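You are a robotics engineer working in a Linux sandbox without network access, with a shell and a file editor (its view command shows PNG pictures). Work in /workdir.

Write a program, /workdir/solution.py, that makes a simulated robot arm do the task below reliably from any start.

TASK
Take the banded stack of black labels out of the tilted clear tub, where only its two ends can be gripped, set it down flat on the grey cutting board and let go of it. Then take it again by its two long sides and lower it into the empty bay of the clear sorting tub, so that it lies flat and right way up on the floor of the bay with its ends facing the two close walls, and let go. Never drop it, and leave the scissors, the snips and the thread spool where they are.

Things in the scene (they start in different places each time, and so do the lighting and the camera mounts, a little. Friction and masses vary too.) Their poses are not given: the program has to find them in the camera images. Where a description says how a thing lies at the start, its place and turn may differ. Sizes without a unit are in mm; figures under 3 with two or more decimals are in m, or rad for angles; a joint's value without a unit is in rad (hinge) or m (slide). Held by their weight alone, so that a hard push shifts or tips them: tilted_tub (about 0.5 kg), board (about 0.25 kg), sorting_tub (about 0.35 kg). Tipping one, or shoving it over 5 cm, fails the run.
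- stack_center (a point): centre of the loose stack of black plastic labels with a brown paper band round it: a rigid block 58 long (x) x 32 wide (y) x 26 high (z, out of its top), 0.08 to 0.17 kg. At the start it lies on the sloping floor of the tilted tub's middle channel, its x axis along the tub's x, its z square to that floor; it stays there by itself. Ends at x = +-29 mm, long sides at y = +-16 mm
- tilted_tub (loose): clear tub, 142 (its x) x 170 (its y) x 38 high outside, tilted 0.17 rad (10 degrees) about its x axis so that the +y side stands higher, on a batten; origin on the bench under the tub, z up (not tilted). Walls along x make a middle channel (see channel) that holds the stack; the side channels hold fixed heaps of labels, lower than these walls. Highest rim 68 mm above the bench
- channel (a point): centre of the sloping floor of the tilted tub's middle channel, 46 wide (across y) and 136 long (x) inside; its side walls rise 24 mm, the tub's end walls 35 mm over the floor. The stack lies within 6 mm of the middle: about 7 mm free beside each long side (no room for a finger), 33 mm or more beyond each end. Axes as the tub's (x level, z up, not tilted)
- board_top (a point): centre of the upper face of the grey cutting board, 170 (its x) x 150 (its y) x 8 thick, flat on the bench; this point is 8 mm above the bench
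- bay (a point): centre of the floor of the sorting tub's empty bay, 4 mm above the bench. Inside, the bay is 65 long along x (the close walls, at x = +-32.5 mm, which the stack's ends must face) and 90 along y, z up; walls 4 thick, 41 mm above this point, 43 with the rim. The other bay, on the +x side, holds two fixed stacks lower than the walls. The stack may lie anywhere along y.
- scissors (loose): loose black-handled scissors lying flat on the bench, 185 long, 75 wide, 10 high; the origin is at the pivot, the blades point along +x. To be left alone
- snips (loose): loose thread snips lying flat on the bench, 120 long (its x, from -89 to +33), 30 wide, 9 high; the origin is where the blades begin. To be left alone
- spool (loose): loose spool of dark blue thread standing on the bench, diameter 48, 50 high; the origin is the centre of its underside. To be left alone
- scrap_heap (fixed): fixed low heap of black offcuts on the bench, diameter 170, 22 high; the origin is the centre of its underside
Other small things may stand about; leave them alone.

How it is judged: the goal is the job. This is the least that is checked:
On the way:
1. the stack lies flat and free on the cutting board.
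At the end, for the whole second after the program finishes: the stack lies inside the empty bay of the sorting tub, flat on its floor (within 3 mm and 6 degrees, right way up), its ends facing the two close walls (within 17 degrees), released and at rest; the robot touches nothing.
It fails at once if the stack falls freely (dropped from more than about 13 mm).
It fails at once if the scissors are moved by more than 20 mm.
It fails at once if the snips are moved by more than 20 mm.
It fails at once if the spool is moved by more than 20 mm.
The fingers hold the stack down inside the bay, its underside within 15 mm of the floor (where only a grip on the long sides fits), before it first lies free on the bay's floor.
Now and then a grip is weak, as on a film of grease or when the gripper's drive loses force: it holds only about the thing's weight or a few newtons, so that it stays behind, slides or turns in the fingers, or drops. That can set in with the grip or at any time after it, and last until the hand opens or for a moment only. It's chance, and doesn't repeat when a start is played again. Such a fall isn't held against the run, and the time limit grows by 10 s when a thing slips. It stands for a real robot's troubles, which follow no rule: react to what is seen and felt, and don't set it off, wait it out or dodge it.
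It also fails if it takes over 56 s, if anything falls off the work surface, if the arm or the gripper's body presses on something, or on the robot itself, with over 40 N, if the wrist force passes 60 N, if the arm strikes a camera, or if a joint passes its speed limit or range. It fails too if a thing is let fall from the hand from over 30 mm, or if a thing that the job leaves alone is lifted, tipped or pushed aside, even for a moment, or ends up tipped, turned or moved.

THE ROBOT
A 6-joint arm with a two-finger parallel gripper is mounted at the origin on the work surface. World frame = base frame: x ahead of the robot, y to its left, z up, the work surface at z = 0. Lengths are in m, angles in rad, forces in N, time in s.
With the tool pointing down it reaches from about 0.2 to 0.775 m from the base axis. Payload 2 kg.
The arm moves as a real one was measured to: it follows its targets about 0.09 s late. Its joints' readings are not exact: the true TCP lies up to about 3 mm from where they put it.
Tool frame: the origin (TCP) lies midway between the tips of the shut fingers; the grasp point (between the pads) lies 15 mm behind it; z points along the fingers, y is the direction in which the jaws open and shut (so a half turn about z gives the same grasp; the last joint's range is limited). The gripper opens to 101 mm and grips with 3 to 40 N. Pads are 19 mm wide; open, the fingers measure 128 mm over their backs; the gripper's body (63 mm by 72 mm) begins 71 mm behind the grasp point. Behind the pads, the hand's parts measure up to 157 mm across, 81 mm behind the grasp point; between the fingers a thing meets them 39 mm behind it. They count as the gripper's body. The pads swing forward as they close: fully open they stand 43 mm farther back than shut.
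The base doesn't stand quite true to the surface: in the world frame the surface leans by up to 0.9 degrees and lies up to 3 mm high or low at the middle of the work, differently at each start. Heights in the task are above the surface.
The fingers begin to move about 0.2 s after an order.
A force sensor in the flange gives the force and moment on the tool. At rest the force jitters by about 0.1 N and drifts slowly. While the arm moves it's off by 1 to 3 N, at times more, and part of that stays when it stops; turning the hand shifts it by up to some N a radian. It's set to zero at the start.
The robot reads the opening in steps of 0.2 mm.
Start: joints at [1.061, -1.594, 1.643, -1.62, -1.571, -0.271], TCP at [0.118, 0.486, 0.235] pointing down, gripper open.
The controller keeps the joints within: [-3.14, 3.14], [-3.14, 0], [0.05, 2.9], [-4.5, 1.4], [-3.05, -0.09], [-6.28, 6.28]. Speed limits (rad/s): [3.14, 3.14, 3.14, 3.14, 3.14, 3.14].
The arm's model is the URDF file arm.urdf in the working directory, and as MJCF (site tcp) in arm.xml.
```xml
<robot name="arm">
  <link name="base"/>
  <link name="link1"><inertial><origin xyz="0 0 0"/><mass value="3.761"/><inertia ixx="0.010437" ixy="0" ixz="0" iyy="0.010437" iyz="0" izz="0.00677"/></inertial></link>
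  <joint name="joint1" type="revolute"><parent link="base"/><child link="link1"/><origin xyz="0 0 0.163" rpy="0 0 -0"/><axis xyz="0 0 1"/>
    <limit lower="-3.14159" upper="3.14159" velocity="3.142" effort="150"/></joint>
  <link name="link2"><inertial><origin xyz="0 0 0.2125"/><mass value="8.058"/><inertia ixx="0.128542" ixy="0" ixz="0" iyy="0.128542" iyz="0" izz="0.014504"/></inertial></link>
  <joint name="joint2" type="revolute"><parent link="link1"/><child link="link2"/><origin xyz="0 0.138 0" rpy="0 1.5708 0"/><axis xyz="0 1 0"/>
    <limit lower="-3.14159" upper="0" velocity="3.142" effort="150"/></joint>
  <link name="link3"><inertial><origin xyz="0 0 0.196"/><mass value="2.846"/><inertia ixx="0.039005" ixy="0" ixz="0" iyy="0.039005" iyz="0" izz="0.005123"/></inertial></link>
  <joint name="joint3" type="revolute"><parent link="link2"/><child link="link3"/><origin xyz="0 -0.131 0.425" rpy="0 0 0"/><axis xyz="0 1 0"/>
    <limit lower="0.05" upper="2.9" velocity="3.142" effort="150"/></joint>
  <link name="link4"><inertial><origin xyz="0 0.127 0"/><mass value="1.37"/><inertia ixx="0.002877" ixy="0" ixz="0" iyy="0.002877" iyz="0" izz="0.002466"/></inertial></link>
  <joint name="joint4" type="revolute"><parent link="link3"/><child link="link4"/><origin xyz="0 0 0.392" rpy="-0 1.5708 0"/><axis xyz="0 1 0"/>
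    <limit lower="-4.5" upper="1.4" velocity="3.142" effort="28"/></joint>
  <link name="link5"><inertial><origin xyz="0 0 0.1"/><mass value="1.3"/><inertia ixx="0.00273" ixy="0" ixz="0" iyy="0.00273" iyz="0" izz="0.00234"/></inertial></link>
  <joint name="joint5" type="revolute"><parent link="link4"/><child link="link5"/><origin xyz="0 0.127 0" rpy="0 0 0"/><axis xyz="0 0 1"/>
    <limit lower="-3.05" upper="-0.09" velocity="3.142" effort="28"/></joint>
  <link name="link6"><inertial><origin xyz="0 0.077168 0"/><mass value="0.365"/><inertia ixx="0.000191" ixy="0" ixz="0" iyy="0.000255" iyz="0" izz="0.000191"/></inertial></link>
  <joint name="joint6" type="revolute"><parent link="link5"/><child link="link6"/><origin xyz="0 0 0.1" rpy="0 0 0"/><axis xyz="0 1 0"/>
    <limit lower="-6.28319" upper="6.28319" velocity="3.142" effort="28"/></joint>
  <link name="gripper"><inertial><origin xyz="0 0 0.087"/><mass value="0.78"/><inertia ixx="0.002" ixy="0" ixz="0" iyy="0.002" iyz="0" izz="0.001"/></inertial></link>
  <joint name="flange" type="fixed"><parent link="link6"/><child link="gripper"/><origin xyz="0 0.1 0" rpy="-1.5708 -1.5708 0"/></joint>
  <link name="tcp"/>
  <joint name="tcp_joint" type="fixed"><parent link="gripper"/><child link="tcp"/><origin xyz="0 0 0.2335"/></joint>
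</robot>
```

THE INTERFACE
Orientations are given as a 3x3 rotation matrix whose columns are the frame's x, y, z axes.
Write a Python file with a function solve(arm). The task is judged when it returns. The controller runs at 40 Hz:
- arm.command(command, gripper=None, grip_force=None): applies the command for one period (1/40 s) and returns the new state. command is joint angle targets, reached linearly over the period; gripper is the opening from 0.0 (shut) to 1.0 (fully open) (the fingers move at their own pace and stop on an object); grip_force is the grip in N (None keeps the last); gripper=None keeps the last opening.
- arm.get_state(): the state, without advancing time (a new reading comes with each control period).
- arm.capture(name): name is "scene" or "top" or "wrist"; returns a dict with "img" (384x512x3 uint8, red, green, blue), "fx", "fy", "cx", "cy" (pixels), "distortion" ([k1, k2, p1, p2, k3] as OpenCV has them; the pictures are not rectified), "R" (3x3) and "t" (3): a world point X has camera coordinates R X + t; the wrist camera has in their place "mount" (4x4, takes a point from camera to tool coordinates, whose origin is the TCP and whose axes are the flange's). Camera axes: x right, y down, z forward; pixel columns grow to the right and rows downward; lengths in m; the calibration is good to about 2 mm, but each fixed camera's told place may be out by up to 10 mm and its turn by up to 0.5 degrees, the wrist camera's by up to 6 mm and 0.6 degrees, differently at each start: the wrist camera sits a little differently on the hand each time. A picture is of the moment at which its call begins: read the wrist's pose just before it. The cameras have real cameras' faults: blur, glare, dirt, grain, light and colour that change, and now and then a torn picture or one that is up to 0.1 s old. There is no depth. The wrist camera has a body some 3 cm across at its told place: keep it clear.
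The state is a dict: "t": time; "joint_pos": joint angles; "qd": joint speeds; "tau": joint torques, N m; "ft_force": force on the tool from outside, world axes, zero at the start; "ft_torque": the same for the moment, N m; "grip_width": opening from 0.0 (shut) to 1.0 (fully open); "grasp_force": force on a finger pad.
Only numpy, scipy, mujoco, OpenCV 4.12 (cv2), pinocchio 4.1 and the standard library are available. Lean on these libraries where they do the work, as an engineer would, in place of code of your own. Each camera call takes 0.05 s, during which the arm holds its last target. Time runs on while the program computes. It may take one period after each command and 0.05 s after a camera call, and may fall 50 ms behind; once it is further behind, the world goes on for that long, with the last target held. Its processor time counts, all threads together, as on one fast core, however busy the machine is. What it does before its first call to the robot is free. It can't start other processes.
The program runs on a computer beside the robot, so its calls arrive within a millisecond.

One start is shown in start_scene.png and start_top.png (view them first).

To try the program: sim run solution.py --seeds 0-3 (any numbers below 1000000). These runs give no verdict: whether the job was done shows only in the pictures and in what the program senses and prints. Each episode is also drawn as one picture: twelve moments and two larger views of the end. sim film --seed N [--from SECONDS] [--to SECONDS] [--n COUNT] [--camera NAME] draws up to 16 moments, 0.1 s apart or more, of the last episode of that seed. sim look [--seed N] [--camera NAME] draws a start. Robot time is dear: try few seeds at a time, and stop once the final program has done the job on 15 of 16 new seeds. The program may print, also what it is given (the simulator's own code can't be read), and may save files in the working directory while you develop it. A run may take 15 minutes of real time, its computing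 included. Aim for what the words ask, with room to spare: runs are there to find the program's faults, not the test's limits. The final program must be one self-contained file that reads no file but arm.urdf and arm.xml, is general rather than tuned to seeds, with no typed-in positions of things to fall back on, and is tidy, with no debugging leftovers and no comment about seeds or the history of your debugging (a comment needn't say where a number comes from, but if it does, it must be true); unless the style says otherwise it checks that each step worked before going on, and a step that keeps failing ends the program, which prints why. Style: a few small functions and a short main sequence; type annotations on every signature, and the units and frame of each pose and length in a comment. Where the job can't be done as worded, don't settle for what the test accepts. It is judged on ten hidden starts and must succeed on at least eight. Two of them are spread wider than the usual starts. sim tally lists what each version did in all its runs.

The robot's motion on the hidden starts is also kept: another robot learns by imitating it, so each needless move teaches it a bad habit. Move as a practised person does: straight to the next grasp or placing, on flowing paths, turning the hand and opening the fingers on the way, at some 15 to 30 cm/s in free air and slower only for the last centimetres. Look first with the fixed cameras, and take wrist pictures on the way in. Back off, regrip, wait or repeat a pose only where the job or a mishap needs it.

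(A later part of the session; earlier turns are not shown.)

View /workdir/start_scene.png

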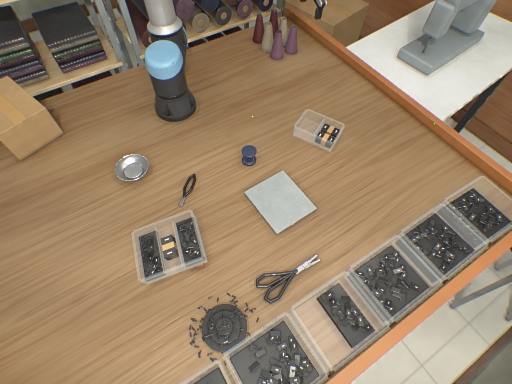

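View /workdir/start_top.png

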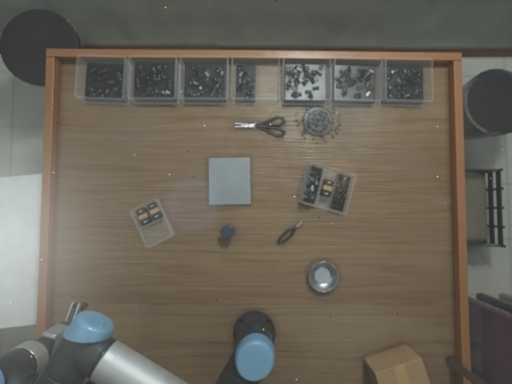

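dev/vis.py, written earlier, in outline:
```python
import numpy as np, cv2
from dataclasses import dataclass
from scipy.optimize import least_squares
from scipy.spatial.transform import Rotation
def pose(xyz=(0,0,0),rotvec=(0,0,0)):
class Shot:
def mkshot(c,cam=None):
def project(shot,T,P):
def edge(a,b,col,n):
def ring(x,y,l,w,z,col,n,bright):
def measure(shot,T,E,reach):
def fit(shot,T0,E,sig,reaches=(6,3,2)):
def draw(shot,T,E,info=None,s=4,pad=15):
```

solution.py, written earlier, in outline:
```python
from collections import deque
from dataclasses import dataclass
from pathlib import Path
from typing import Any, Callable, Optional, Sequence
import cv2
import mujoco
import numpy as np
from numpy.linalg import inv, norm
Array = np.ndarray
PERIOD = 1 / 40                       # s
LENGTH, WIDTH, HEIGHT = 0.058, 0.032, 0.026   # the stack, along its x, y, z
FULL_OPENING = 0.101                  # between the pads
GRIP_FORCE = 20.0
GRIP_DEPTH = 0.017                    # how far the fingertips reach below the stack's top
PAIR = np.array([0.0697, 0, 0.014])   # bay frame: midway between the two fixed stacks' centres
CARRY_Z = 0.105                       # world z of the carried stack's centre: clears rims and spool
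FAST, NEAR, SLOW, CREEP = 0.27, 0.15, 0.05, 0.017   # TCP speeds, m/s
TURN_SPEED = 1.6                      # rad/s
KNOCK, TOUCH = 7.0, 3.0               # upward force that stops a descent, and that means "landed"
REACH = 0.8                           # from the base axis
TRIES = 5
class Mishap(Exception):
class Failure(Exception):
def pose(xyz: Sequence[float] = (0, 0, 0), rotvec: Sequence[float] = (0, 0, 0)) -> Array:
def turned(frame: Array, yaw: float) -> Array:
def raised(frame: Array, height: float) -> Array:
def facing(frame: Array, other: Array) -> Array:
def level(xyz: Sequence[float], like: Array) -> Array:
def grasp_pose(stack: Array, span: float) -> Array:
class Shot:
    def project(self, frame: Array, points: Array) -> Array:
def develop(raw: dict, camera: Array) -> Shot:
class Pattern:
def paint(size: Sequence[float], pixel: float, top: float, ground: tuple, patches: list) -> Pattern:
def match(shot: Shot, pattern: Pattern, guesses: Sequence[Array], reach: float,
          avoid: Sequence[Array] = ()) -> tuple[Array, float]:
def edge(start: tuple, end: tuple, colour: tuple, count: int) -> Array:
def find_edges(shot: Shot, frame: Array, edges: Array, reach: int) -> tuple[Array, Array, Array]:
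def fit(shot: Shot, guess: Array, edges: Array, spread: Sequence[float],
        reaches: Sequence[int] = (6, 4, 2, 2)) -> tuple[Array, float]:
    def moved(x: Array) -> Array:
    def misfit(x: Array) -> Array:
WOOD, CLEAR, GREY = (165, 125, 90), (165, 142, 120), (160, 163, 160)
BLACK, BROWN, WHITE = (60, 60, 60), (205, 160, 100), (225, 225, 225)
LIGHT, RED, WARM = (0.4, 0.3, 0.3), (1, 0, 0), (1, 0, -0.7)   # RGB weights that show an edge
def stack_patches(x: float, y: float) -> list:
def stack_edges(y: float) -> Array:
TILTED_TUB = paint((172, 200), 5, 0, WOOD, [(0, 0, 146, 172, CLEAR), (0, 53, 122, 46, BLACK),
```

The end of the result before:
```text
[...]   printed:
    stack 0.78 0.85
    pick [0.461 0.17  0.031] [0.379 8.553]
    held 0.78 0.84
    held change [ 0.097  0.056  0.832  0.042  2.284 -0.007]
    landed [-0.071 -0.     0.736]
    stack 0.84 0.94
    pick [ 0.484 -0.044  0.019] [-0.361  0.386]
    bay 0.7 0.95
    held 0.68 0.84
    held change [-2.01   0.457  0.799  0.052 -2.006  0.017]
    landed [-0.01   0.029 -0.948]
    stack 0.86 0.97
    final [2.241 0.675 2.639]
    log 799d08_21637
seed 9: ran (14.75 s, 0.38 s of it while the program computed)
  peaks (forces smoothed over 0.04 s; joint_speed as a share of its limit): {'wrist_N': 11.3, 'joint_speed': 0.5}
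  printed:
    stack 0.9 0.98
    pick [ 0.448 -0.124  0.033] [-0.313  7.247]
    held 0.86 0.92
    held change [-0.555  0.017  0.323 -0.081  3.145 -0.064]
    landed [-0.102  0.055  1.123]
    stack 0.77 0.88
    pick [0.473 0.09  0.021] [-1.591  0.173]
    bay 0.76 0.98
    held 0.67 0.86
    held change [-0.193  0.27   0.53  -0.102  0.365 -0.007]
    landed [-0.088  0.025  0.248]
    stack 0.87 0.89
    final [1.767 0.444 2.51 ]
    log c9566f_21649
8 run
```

```bash
cd /workdir; python dev/plot.py 42d4c2 799d08 1ea475
```

View /workdir/pics/p.png

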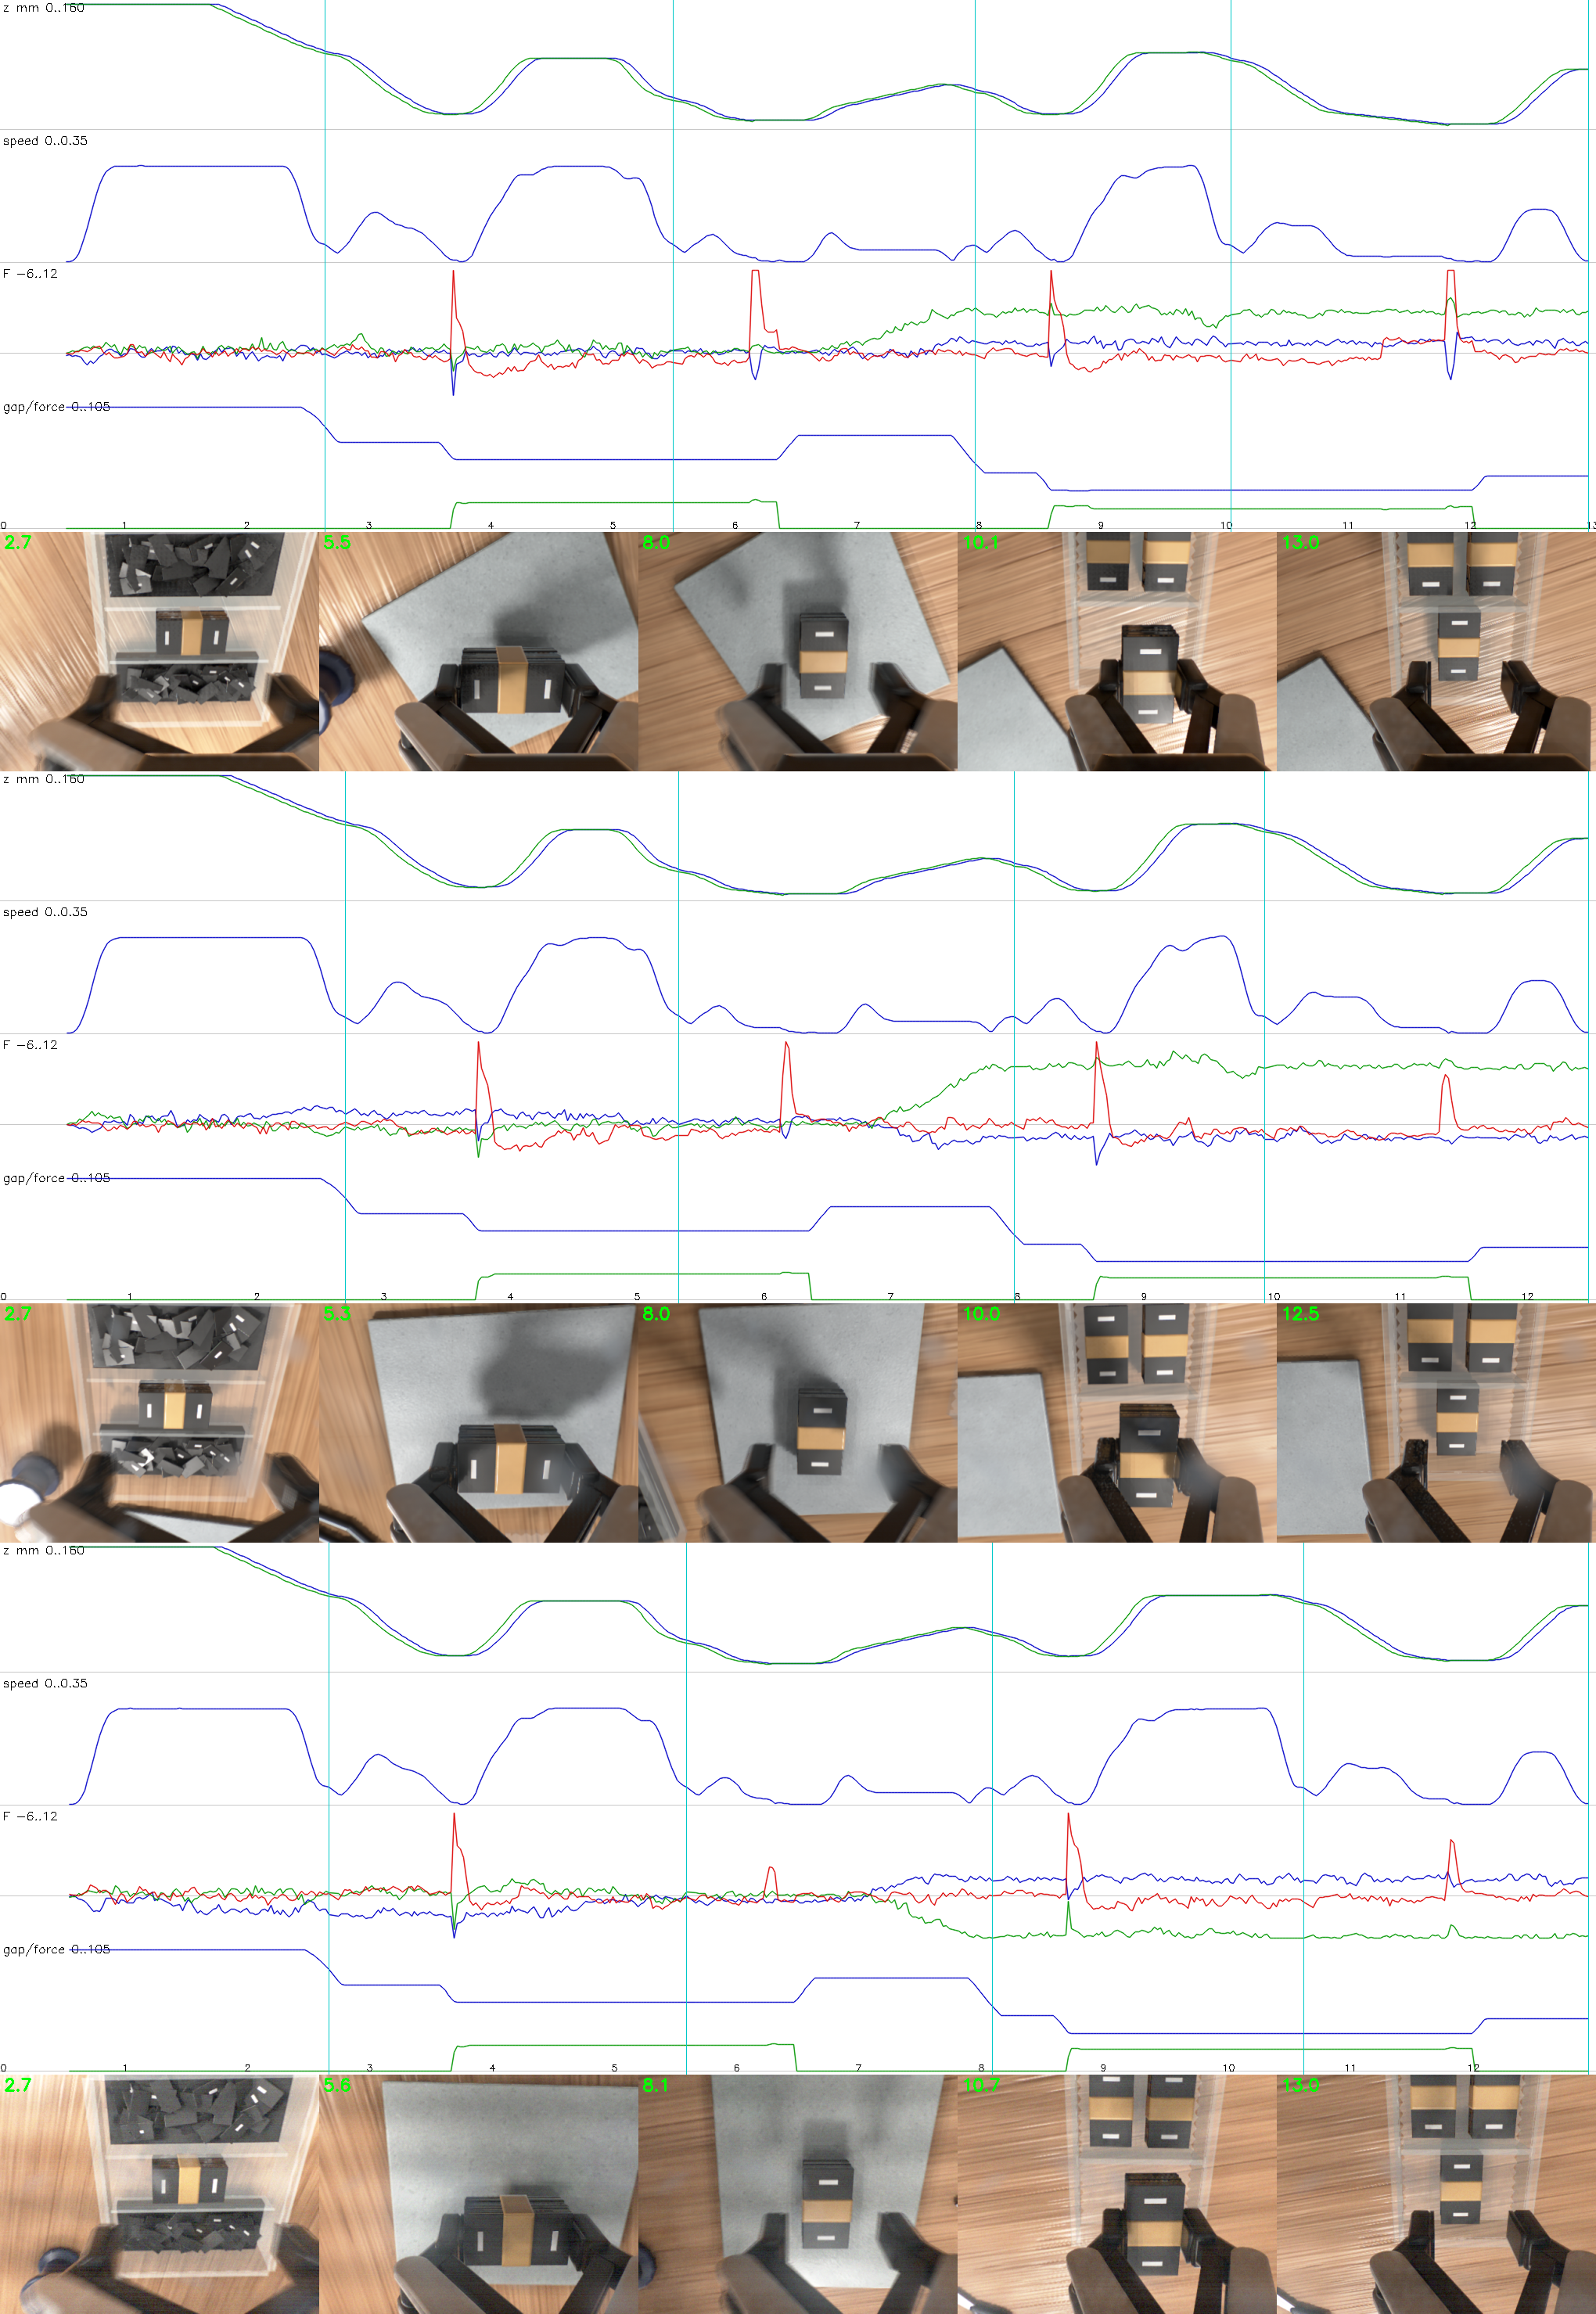

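```bash
cd /workdir; cat > dev/acc.py <<'E'
import sys,pickle,glob,io,contextlib,os; sys.path[:0]=['/workdir','/workdir/dev']
from solution import *; import solution as S
from vis import sheet
np.set_printoptions(precision=1,suppress=True,linewidth=170)
def draw(shot,T,E,s=4,pad=12):
    uv=shot.project(T,E[:,0]); lo=np.maximum(uv.min(0)-pad,0).astype(int); hi=np.minimum(uv.max(0)+pad,(512,384)).astype(int)
    im=cv2.resize(shot.image[lo[1]:hi[1],lo[0]:hi[0]].clip(0,255).astype(np.uint8),None,fx=s,fy=s,interpolation=cv2.INTER_CUBIC)[...,::-1].copy()
    p,n,ok=find_edges(shot,T,E,2); e=((p-uv)*n).sum(1)
    for k,q in enumerate(uv): cv2.circle(im,tuple(np.round((q-lo+.5)*s-.5).astype(int)),2,(0,255,0) if ok[k] and abs(e[k])<.6 else (0,0,255),-1)
    return im
ims=[]
for f in sorted(glob.glob('data/r_*'),key=os.path.getmtime)[int(sys.argv[1]):]:
    log,pics=pickle.load(open(f,'rb')); W=[(st,c) for n,st,c in pics if n=='wrist']
    with contextlib.redirect_stdout(io.StringIO()):
        told=np.array(W[0][1]['mount']); hand,_=fit(develop(W[0][1],told),np.eye(4),FINGER_EDGES,(.003,)*3+(.004,)*3,(22,22,10,4,2)); M=inv(hand)@told
        sh=lambda k:develop(W[k][1],forward(W[k][0]['joint_pos'])@M); tc=lambda k:forward(W[k][0]['joint_pos'])
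        g=tc(-1)@pose(rotvec=(np.pi,0,0)); g[2,3]-=.08
        bayF=see_bay(sh(-1),g); 
        if bayF is None: continue
        stF=see_stack(sh(-1),bayF@pose((0,0,.013)))
        if stF is None: continue
        rel=(inv(bayF)@stF)[:3,3]-(0,0,.013); ray=inv(bayF)[:3,:3]@(stF[:3,3]-sh(-1).camera[:3,3]); tied=rel-ray*rel[2]/ray[2]
        h0=inv(grasp_pose(np.eye(4),WIDTH)); held=see_held(sh(-2),tc(-2),h0); bay=see_bay(sh(-2),bayF)
    print(f[7:13],'free',rel*1e3,'tied',tied*1e3,'held-nominal',(held-h0)[:3,3]*1e3,'pitch %.1f'%np.degrees(held[2,0]),'bay look-final',(inv(bayF)@bay)[:3,3]*1e3,'bay pitch %.1f'%np.degrees(bay[2,0]),'hand',hand[:3,3]*1e3)
    ims.append(draw(sh(-2),tc(-2)@held,STACK_EDGES))
sheet(ims[:10],'f',5)
E
python dev/acc.py 0
```

View /workdir/pics/f.png

```text
1812d6 free [-0.4 -0.4  0.8] tied [-0.7 -0.5  0. ] held-nominal [-0.5 -0.3  1.8] pitch 0.5 bay look-final [-0.  -0.6 -0.3] bay pitch 0.4 hand [-1.3  1.7 -1.3]
9c5448 free [0.5 1.4 4.8] tied [-1.4  1.   0. ] held-nominal [-1.3 -0.2  2.9] pitch 1.6 bay look-final [-0.4  0.5 -0.8] bay pitch 1.2 hand [-0.5 -4.  -0.8]
f65c80 free [0.6 0.3 1.5] tied [0.  0.1 0. ] held-nominal [0.2 0.4 0.6] pitch -0.0 bay look-final [-0.1  0.1 -0.3] bay pitch -0.2 hand [-3.2  0.7  1.3]
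a2342c free [-0.2  0.8  0.4] tied [-0.3  0.7  0. ] held-nominal [ 0.4  0.2 -1.3] pitch -0.1 bay look-final [0.1 0.2 0.1] bay pitch -0.1 hand [ 2.  -0.2 -1.2]
5874b4 free [0.  0.1 0.8] tied [-0.3  0.   0. ] held-nominal [0.3 0.  0.5] pitch -0.1 bay look-final [ 0.1  0.3 -0. ] bay pitch -0.4 hand [5.  1.4 4.3]
42d4c2 free [0.1 0.3 1.4] tied [-0.5  0.2  0. ] held-nominal [-1.2  0.   3.2] pitch 0.9 bay look-final [ 0.1  0.  -0. ] bay pitch 1.0 hand [2.5 0.  4.9]
799d08 free [2.  0.7 3.9] tied [0.5 0.4 0. ] held-nominal [-2.   0.5  0.8] pitch 2.0 bay look-final [-0.1 -0.  -0.2] bay pitch 1.5 hand [ 0.6 -1.9 -1.2]
af175b free [0.8 0.6 0.1] tied [0.8 0.6 0. ] held-nominal [0.4 0.5 0.2] pitch -0.5 bay look-final [-0.   0.3 -1.8] bay pitch -0.6 hand [ 1.4 -2.  -0.7]
1ea475 free [0.5 0.4 4.1] tied [-1.  0.  0.] held-nominal [-1.1 -0.2  2.7] pitch 1.2 bay look-final [-0.1 -0.2 -0.1] bay pitch 0.8 hand [ 2.1  1.8 -4. ]
c9566f free [2.  0.5 1.9] tied [1.4 0.3 0. ] held-nominal [-0.2  0.3  0.5] pitch -0.4 bay look-final [ 0.2  0.1 -0.2] bay pitch -0.5 hand [ 1.5  2.4 -0.4]
```

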